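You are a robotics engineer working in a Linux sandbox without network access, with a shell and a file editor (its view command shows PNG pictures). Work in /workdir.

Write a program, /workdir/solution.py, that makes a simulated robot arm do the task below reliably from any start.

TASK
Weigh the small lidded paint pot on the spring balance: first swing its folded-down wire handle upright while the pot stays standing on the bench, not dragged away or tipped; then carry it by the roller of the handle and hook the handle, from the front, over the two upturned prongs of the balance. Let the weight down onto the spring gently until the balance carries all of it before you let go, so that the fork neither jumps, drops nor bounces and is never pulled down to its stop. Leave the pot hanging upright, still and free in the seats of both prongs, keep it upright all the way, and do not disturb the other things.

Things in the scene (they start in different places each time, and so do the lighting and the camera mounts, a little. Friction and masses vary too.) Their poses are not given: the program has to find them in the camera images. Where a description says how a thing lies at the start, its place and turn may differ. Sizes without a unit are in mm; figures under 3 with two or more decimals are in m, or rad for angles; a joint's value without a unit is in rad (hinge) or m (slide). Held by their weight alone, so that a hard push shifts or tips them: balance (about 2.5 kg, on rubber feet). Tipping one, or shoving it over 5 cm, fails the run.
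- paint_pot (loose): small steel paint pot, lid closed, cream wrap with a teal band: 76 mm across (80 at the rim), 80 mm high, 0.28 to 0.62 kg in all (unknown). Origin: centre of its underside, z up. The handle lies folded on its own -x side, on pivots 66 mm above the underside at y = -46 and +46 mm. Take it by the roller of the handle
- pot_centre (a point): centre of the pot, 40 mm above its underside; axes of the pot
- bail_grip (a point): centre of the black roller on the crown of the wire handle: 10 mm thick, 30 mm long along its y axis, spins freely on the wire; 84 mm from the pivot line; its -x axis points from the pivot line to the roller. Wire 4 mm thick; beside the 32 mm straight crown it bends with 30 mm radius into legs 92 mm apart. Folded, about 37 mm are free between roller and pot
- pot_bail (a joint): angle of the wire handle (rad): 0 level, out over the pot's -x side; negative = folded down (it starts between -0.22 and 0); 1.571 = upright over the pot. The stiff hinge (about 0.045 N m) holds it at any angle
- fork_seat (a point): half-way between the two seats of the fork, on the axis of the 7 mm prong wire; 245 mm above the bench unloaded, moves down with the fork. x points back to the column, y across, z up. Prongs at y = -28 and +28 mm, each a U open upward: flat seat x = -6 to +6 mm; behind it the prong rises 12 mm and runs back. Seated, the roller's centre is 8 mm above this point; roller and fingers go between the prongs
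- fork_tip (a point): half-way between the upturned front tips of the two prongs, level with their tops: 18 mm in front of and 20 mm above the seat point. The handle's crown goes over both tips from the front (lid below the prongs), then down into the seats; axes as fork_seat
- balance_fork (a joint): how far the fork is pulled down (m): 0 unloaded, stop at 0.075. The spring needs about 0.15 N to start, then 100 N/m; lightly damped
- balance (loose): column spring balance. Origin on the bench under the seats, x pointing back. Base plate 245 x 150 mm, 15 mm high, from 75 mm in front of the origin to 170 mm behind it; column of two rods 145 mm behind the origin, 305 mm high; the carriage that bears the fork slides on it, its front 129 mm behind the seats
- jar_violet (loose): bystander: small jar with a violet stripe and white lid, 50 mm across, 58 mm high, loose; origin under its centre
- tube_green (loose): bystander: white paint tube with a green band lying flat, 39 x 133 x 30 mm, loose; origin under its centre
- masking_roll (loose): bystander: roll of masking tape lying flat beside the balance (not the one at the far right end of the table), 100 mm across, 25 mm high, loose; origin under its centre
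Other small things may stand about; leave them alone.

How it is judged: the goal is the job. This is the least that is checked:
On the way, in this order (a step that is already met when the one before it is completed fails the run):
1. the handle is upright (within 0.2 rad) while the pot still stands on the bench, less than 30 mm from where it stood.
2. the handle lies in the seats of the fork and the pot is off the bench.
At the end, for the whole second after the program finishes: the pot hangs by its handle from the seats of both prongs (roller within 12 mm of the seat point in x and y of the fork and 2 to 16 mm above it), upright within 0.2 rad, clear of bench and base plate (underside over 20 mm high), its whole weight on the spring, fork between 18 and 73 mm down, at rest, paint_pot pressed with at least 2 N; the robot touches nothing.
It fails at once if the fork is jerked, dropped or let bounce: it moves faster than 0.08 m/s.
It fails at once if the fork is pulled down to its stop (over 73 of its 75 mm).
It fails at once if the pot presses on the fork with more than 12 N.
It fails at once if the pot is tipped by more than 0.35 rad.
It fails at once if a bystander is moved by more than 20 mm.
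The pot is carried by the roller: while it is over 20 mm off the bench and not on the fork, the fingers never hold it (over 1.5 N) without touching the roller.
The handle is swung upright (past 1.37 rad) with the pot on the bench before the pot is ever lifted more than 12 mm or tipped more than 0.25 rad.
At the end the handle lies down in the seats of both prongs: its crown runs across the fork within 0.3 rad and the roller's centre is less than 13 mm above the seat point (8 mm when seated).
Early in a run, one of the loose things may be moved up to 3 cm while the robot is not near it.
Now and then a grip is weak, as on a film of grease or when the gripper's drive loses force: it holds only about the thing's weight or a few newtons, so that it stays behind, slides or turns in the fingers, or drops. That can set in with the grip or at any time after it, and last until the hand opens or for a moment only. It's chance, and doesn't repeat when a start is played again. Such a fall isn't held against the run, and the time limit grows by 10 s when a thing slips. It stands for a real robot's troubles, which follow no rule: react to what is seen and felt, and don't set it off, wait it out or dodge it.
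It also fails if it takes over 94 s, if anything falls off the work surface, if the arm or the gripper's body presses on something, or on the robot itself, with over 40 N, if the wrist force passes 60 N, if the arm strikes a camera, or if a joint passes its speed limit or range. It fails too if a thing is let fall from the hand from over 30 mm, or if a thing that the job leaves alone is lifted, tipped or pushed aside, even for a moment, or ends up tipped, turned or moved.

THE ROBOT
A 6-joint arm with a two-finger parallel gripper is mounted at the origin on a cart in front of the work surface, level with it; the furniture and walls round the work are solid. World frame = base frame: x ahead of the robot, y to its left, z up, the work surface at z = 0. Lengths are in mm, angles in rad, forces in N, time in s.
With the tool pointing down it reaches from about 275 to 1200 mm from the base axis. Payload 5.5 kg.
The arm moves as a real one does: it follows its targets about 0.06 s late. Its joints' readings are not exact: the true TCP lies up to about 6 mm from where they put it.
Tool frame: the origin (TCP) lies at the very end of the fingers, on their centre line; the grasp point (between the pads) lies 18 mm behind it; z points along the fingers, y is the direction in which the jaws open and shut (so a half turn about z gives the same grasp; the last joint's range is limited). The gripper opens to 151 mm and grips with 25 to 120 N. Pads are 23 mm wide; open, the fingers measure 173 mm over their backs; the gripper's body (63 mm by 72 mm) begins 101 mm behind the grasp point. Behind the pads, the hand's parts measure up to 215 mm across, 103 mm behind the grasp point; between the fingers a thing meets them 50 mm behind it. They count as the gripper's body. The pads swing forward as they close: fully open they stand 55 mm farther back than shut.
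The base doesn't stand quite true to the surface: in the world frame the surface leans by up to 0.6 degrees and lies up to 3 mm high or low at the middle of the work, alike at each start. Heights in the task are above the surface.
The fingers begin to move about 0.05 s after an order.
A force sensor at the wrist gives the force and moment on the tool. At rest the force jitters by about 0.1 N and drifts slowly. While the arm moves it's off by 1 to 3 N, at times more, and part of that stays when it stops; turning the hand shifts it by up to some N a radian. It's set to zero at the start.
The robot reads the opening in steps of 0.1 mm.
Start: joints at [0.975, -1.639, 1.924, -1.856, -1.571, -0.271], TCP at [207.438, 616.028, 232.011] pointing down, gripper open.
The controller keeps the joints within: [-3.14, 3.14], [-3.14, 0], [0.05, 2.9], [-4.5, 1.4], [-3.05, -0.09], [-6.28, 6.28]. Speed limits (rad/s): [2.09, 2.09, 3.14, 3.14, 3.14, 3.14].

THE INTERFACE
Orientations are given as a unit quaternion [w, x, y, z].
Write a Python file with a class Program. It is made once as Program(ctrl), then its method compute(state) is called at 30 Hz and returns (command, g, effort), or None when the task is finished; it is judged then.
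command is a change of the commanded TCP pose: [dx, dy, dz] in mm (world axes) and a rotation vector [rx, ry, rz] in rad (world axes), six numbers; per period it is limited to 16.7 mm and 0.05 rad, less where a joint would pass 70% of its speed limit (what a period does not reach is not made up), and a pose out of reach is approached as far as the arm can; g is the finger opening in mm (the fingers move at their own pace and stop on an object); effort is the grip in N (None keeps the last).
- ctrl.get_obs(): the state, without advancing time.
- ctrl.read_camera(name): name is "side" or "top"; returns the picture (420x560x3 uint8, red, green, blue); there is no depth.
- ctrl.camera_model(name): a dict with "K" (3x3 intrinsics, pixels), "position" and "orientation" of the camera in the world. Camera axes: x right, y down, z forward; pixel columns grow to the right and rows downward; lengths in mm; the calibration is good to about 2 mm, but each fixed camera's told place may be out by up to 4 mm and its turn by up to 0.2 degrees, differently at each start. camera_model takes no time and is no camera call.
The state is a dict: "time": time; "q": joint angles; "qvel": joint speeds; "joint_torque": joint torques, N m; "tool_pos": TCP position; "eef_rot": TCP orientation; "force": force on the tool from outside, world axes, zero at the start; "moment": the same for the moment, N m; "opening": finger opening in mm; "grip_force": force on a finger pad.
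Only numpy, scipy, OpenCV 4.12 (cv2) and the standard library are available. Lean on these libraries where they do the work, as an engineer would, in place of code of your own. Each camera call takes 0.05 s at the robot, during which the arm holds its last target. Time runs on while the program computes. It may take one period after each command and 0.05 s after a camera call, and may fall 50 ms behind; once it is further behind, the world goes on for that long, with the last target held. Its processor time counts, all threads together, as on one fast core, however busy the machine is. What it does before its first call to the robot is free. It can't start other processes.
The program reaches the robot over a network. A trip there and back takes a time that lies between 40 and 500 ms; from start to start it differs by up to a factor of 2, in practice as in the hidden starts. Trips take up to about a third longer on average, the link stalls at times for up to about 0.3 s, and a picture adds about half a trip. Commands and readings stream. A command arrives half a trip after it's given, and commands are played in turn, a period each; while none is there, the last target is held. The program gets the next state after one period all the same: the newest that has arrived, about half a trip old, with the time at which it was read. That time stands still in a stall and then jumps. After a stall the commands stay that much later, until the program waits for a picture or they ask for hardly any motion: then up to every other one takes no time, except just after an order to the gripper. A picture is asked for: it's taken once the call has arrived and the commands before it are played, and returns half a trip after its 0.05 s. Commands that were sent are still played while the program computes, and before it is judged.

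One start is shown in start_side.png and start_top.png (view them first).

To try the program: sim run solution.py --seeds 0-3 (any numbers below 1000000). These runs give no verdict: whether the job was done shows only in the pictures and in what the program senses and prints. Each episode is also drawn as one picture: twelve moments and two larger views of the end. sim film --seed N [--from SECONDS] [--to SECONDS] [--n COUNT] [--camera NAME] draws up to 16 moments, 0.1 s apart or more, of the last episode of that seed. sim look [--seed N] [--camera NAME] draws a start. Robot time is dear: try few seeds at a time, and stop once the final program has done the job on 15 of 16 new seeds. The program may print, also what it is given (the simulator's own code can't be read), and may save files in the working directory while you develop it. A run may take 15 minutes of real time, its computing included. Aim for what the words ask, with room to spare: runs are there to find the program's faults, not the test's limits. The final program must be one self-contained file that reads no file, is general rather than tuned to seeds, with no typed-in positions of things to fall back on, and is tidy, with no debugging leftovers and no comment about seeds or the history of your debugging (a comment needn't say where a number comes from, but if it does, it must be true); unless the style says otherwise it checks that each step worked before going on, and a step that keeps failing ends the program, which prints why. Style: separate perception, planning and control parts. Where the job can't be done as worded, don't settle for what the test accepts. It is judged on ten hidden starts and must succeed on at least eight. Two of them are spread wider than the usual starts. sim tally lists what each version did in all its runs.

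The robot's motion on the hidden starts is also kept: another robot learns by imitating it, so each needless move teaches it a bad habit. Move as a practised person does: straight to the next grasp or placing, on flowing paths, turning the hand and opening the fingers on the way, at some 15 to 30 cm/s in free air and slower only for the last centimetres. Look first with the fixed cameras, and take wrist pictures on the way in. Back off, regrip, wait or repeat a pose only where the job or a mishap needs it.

View /workdir/start_side.png

View /workdir/start_top.png

```bash
cd /workdir; ls -la; sim --help; nproc; python3 -c "import cv2, scipy, numpy; print(cv2.__version__, scipy.__version__, numpy.__version__)"; pip list 2>/dev/null
```

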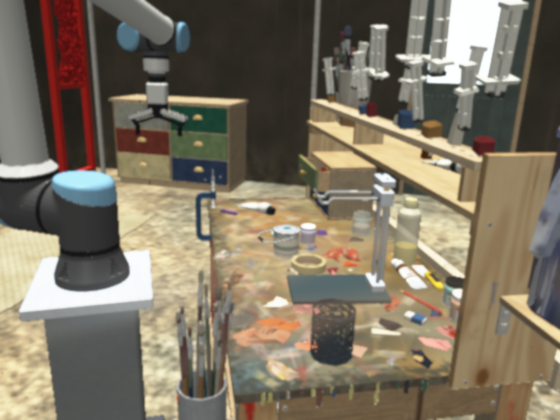

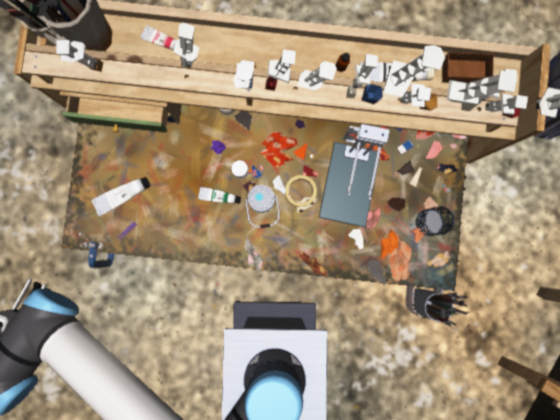

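```text
total 652
drwxr-xr-x  3 agent agent   4096 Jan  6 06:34 .
drwxr-xr-x 23 root  root    4096 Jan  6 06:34 ..
drwxr-xr-x  2 agent agent   4096 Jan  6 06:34 pics
-rw-r--r--  1 agent agent 283717 Jan  1  1970 start_side.png
-rw-r--r--  1 agent agent 368454 Jan  1  1970 start_top.png
usage: sim [-h] {run,look,film,tally} ...

positional arguments:
  {run,look,film,tally}

options:
  -h, --help            show this help message and exit
4
4.12.0 1.16.1 2.3.5
```

```bash
cd /workdir; sim run --help; sim look --help; sim film --help; sim tally; ls pics
python3 -c "
import cv2
a=cv2.imread('start_top.png');b=cv2.imread('start_side.png');print(a.shape)
cv2.imwrite('/tmp/a.png',cv2.resize(a[110:270,190:410],None,fx=6,fy=6,interpolation=cv2.INTER_CUBIC))
cv2.imwrite('/tmp/b.png',cv2.resize(b[160:320,220:440],None,fx=6,fy=6,interpolation=cv2.INTER_CUBIC))"
```

View /tmp/a.png

View /tmp/b.png

```text
usage: sim run [-h] [--seeds SEEDS] [--film] program

positional arguments:
  program

options:
  -h, --help     show this help message and exit
  --seeds SEEDS
  --film
usage: sim look [-h] [--seed SEED] [--camera CAMERA]

options:
  -h, --help       show this help message and exit
  --seed SEED
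  --camera CAMERA
usage: sim film [-h] [--seed SEED] [--from START] [--to STOP] [--n N]
                [--camera CAMERA]

options:
  -h, --help       show this help message and exit
  --seed SEED
  --from START
  --to STOP
  --n N
  --camera CAMERA
no runs yet
(420, 560, 3)
```

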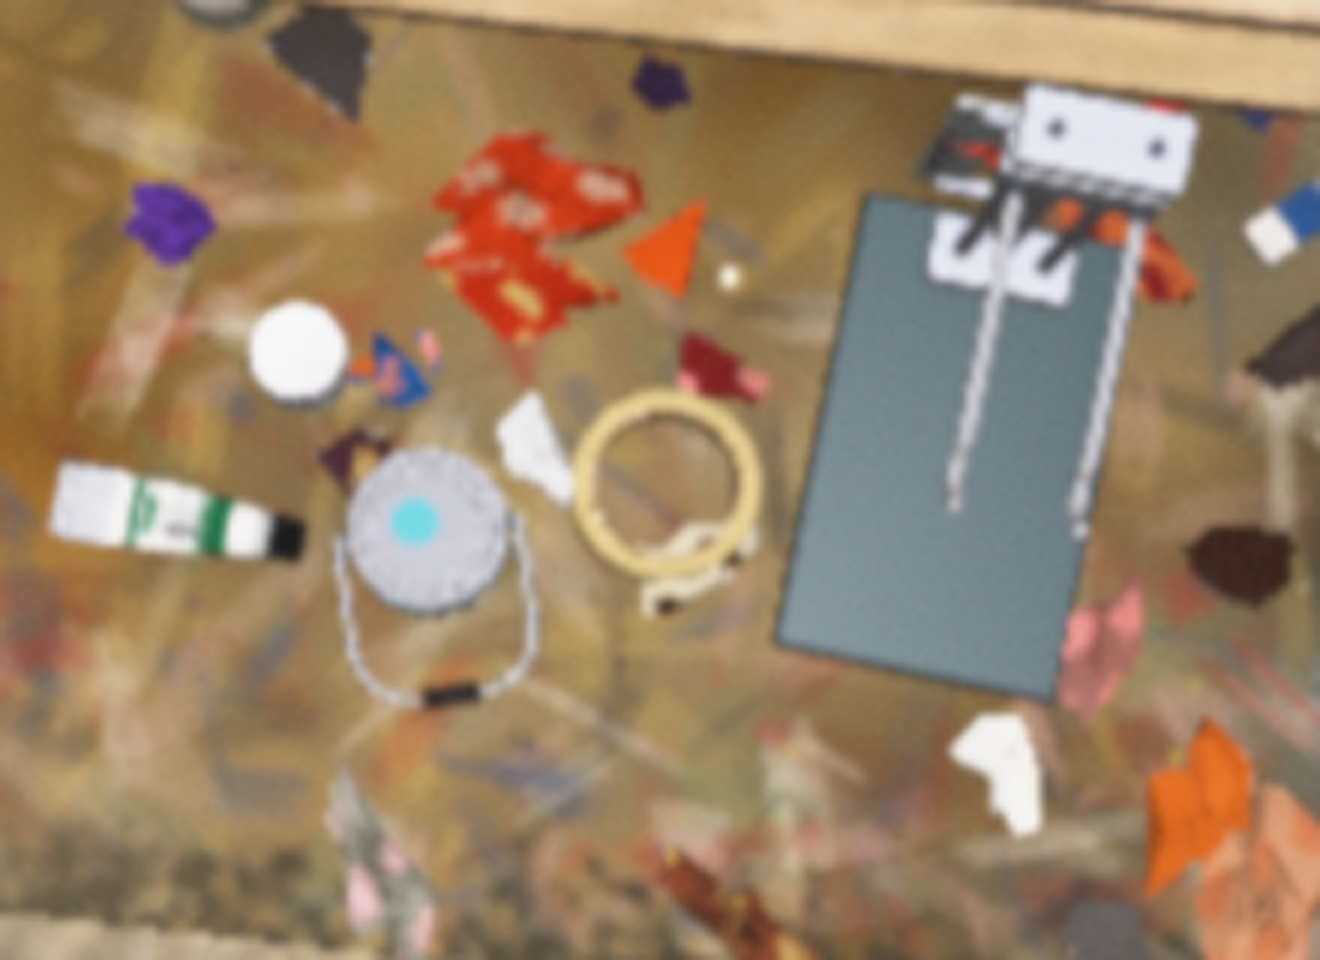

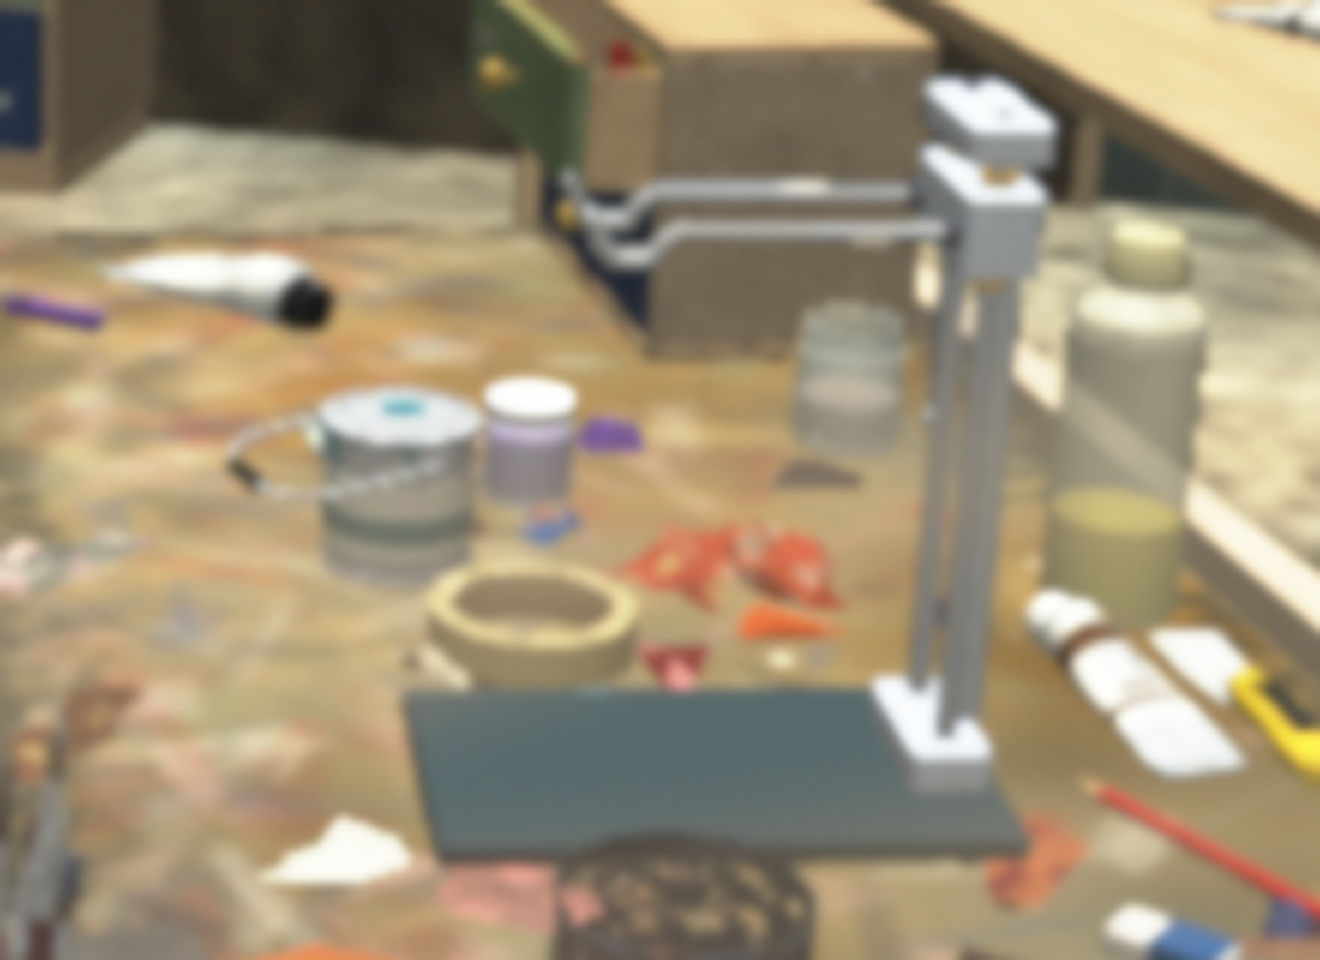

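```bash
cd /workdir; mkdir -p data; cat > probe.py <<'E'
import numpy as np, pickle, time, os, glob
class Program:
    def __init__(s, ctrl):
        s.c=ctrl; s.n=0
    def compute(s, st):
        c=s.c
        if s.n==0:
            d={'st':st}
            for n in ('top','side'):
                d[n]=c.read_camera(n); d[n+'_m']=c.camera_model(n)
                print(n,c.get_obs()['time'],d[n+'_m'])
            print(st)
            fn='/workdir/data/p_%d.pkl'%(d['top'].astype(int).sum()%1000000)
            print(fn)
            pickle.dump(d,open(fn,'wb'))
        s.n+=1
        return None
E
time sim run probe.py --seeds 0-1; ls data pics
```

```text
seed 0: ran (1.77 s)
  peaks (forces smoothed over 0.04 s; joint_speed as a share of its limit): {'wrist_N': 0.03, 'joint_speed': 0.0}
  printed:
    top 0.1667 {'K': array([[505.80451062,   0.        , 276.68767195],
           [  0.        , 505.80451062, 213.01683649],
           [  0.        ,   0.        ,   1.        ]]), 'position': array([ 383.61613294,   13.39438289, 1585.28467724]), 'orientation': array([-0.03601489,  0.70763808, -0.70488296,  0.03303464])}
    side 0.4083 {'K': array([[490.81590509,   0.        , 275.83451862],
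           [  0.        , 490.81590509, 209.04253268],
           [  0.        ,   0.        ,   1.        ]]), 'position': array([  127.65609211, -1290.19299171,   533.23813217]), 'orientation': array([-0.60266995,  0.78453145, -0.12118812,  0.08131895])}
    {'time': 0.0, 'q': array([ 0.97499254, -1.63870387,  1.92421391, -1.85629733, -1.57079829,
           -0.27101899]), 'qvel': array([ 4.38877050e-04, -8.95902129e-05, -4.68726566e-04, -6.25268183e-04,
           -9.94036868e-05,  9.21777506e-05]), 'joint_torque': array([ 2.71499852e-01, -4.12522071e+01, -4.69515209e+01, -4.50577039e+00,
            1.46545873e-02,  5.85647350e-03]), 'tool_pos': array([207.43675848, 616.01927774, 232.00368699]), 'eef_rot': array([ 2.47805544e-06,  8.12128328e-01,  5.83478859e-01, -3.90171923e-06]), 'force': array([0., 0., 0.]), 'moment': array([-7.79872856e-05, -1.09730602e-03,  6.63771826e-04]), 'grip_force': 0.0, 'opening': 150.75}
    /workdir/data/p_657753.pkl
seed 1: ran (1.76 s)
  peaks (forces smoothed over 0.04 s; joint_speed as a share of its limit): {'wrist_N': 0.03, 'joint_speed': 0.0}
  printed:
    top 0.1583 {'K': array([[505.80451062,   0.        , 276.68767195],
           [  0.        , 505.80451062, 213.01683649],
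           [  0.        ,   0.        ,   1.        ]]), 'position': array([ 385.87828741,    1.96581323, 1582.33199422]), 'orientation': array([ 0.02621657, -0.69973725,  0.7134225 , -0.02662345])}
    side 0.4083 {'K': array([[490.81590509,   0.        , 275.83451862],
           [  0.        , 490.81590509, 209.04253268],
           [  0.        ,   0.        ,   1.        ]]), 'position': array([  145.08523534, -1285.12723014,   556.30411523]), 'orientation': array([-0.59013431,  0.79518839, -0.1140761 ,  0.08002225])}
    {'time': 0.0, 'q': array([ 0.97500143, -1.63869572,  1.92420151, -1.85630618, -1.57079578,
           -0.27099548]), 'qvel': array([ 2.56933264e-06,  2.17976298e-04, -3.75669652e-04, -3.88936938e-04,
            1.11470450e-03,  6.42697893e-04]), 'joint_torque': array([ 2.74764326e-01, -4.12719474e+01, -4.69440702e+01, -4.50353479e+00,
            3.12896187e-02,  1.38535413e-02]), 'tool_pos': array([207.43656961, 616.03070689, 232.00792562]), 'eef_rot': array([-9.57940484e-07,  8.12132593e-01,  5.83472922e-01,  1.81220766e-06]), 'force': array([0., 0., 0.]), 'moment': array([0.0127184 , 0.00847844, 0.00479243]), 'grip_force': 0.0, 'opening': 150.75}
    /workdir/data/p_908677.pkl
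2 run
data:
p_657753.pkl
p_908677.pkl

pics:

real	0m5.964s
user	0m0.029s
sys	0m0.004s
```

```bash
cd /workdir; sed -i '/print(n,c/d;/print(st)/d' probe.py; sim run probe.py --seeds 0-23 > log.txt; grep -E "^seed|pkl" log.txt | paste - - | while read a s b c d f; do mv $f data/s${s%:}.pkl; done; ls data pics; cat > mont.py <<'E'
import pickle,cv2,numpy as np,sys
T=[];S=[]
for i in range(24):
    d=pickle.load(open(f'data/s{i}.pkl','rb'))
    T.append(cv2.resize(d['top'][100:300,150:450,::-1],None,fx=1.5,fy=1.5,interpolation=cv2.INTER_CUBIC))
    S.append(cv2.resize(d['side'][140:340,180:480,::-1],None,fx=1.5,fy=1.5,interpolation=cv2.INTER_CUBIC))
for n,L in (('T',T),('S',S)):
    cv2.imwrite(f'/tmp/{n}.png',np.vstack([np.hstack(L[i*4:i*4+4]) for i in range(6)]))
E
python3 mont.py
```

View /tmp/T.png

View /tmp/S.png

```text
data:
s0.pkl
s1.pkl
s10.pkl
s11.pkl
s12.pkl
s13.pkl
s14.pkl
s15.pkl
s16.pkl
s17.pkl
s18.pkl
s19.pkl
s2.pkl
s20.pkl
s21.pkl
s22.pkl
s23.pkl
s3.pkl
s4.pkl
s5.pkl
s6.pkl
s7.pkl
s8.pkl
s9.pkl

pics:
```

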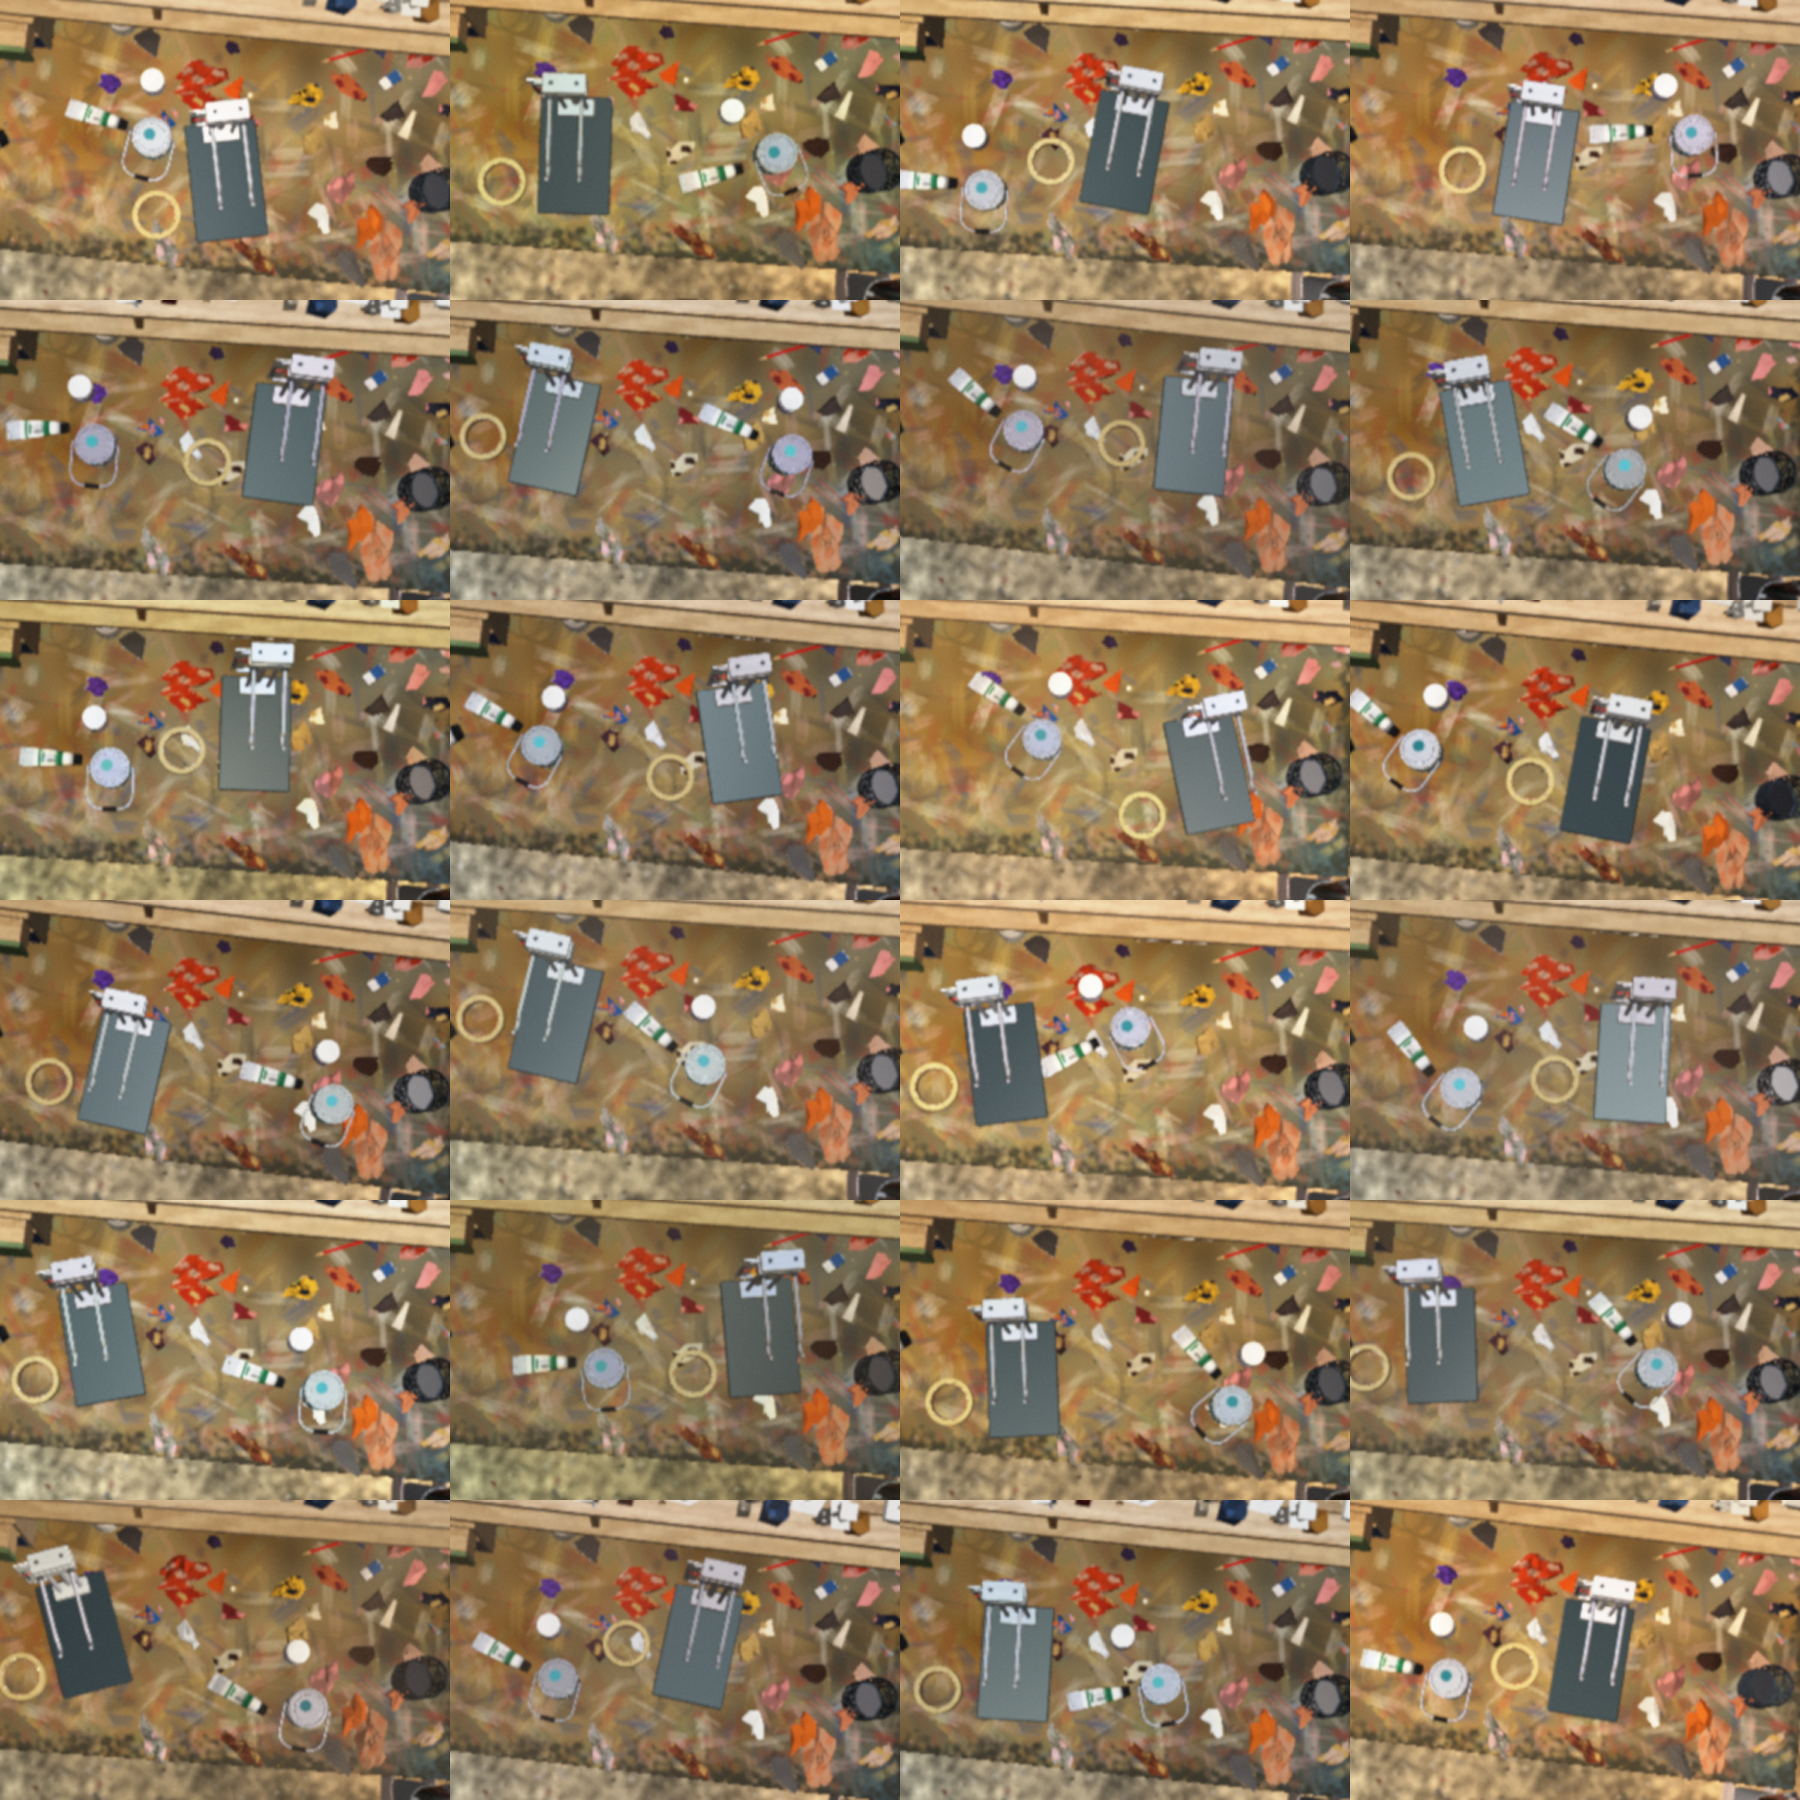

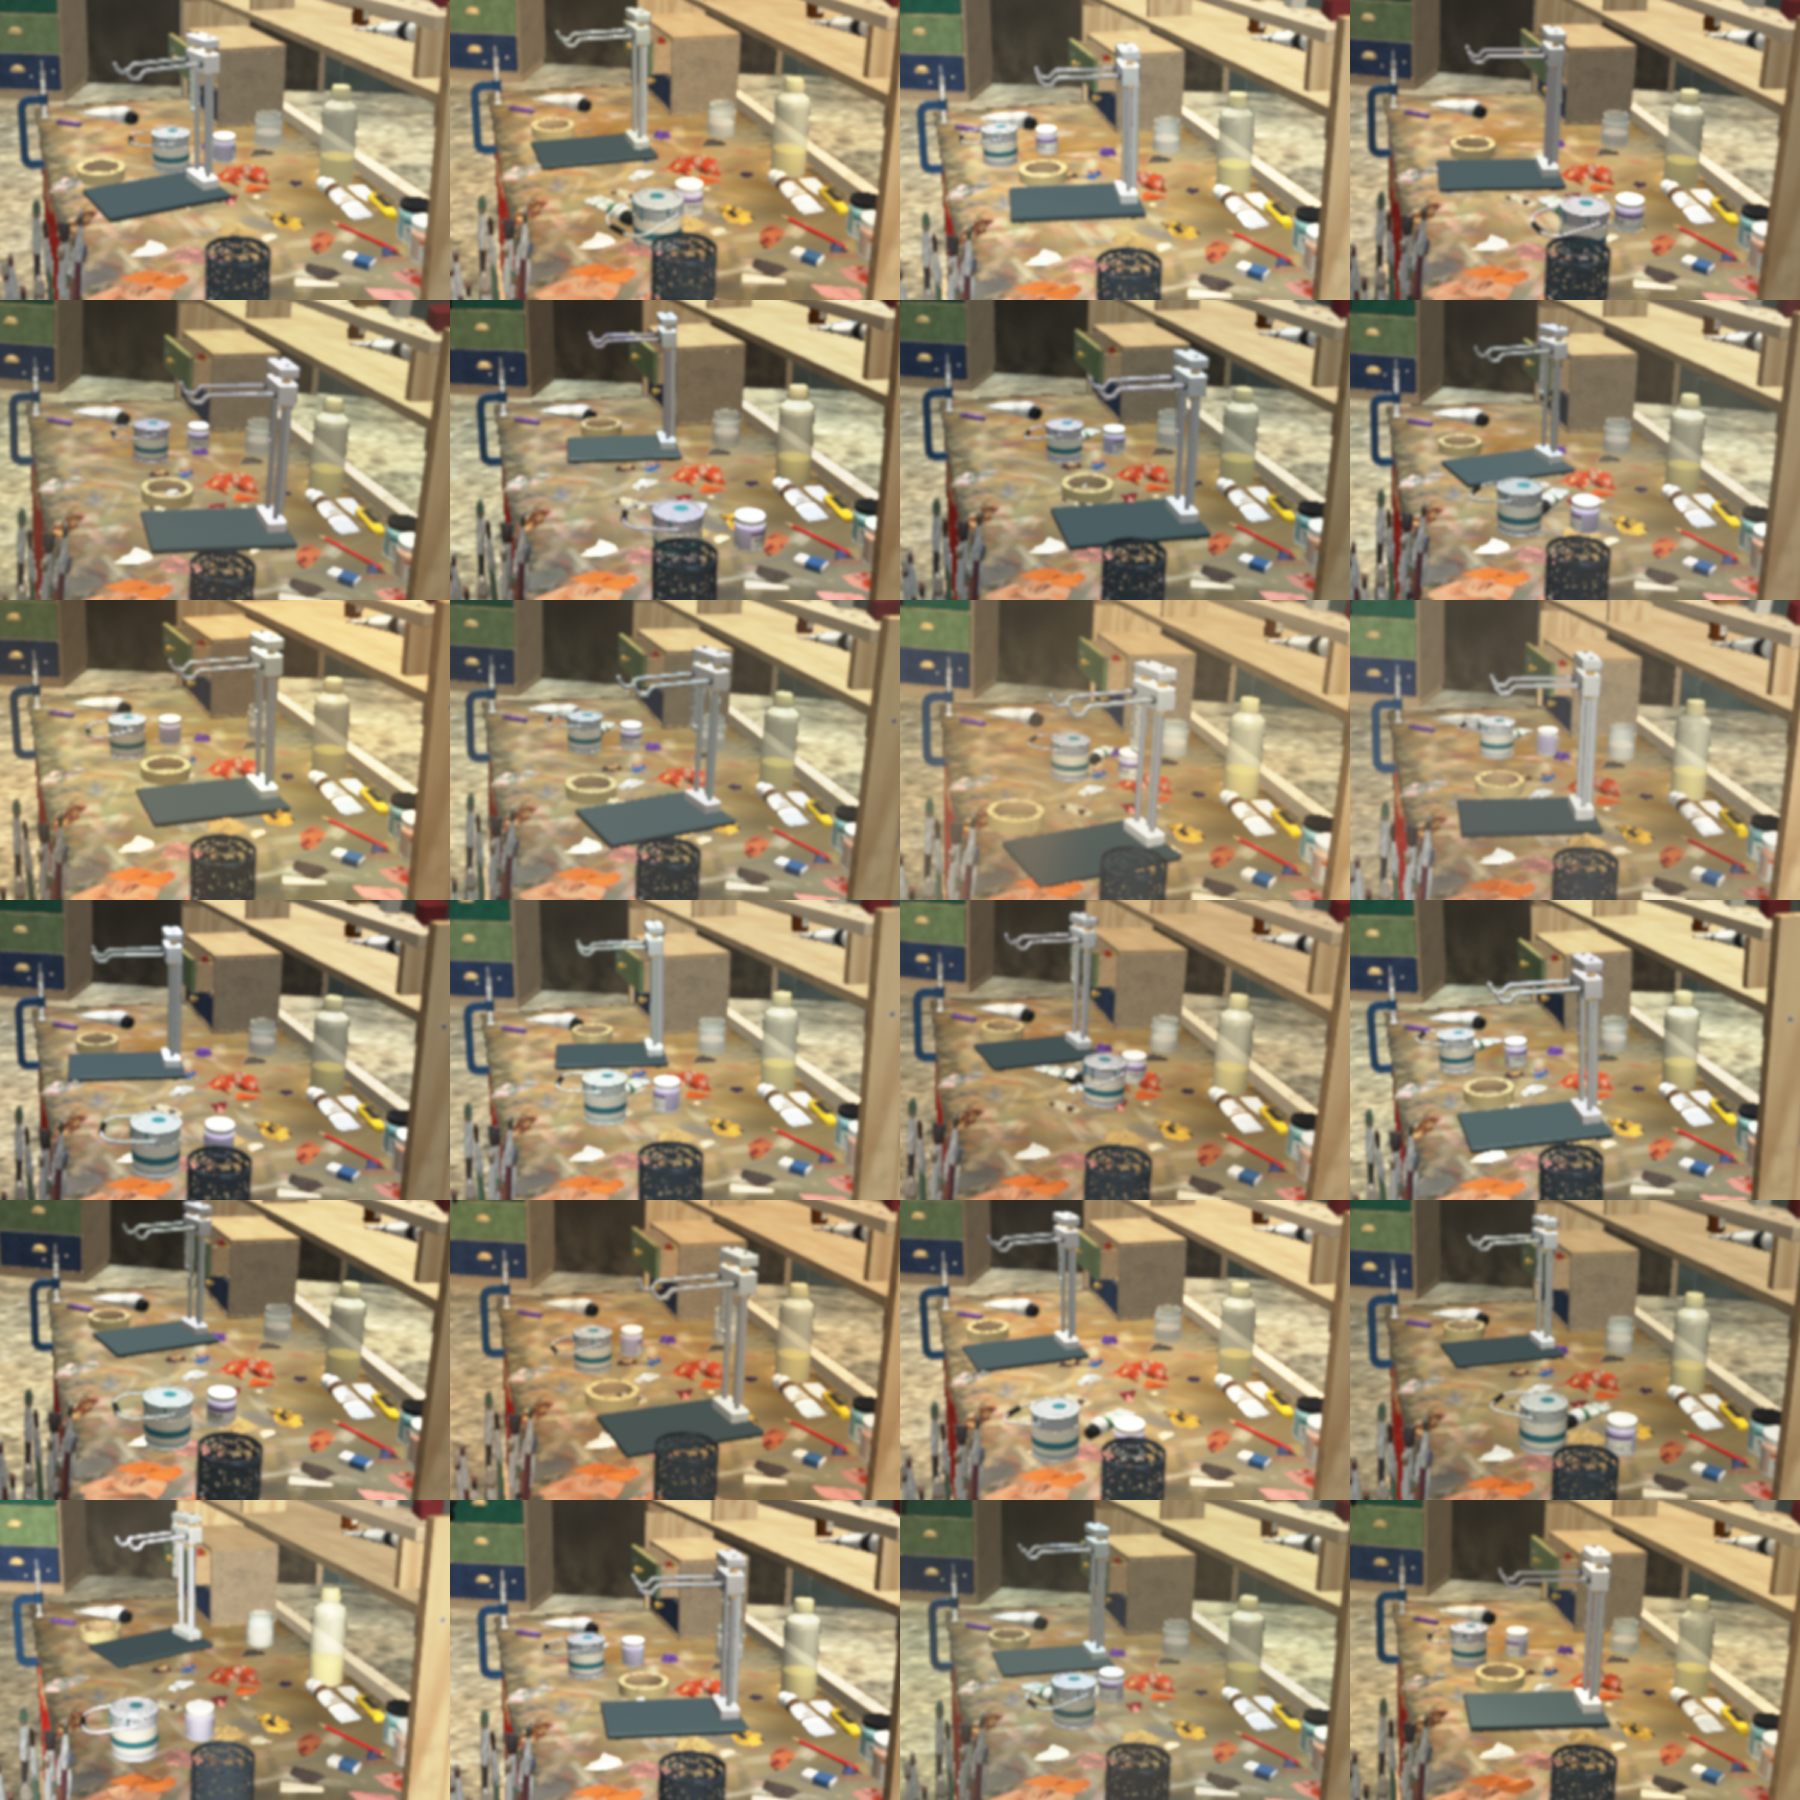

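```bash
cd /workdir; sim look --seed 0; sim look --seed 0 --camera foo; ls -R pics | head; python3 -c "
import pickle,cv2,numpy as np
L=[];M=[]
for i in (0,3,4,7,8,10,12,16,18,20):
    d=pickle.load(open(f'data/s{i}.pkl','rb'))
    if len(L)<4:
        L.append(cv2.resize(d['side'][0:160,100:220,::-1],None,fx=4,fy=4,interpolation=cv2.INTER_CUBIC))
        M.append(cv2.resize(d['top'][250:410,0:120,::-1],None,fx=4,fy=4,interpolation=cv2.INTER_CUBIC))
cv2.imwrite('/tmp/a.png',np.vstack([np.hstack(L),np.hstack(M)]))"
```

View /tmp/a.png

```text
picture: /workdir/pics/look_1.png
pics:
look_1.png
refused: cameras: side, top
```

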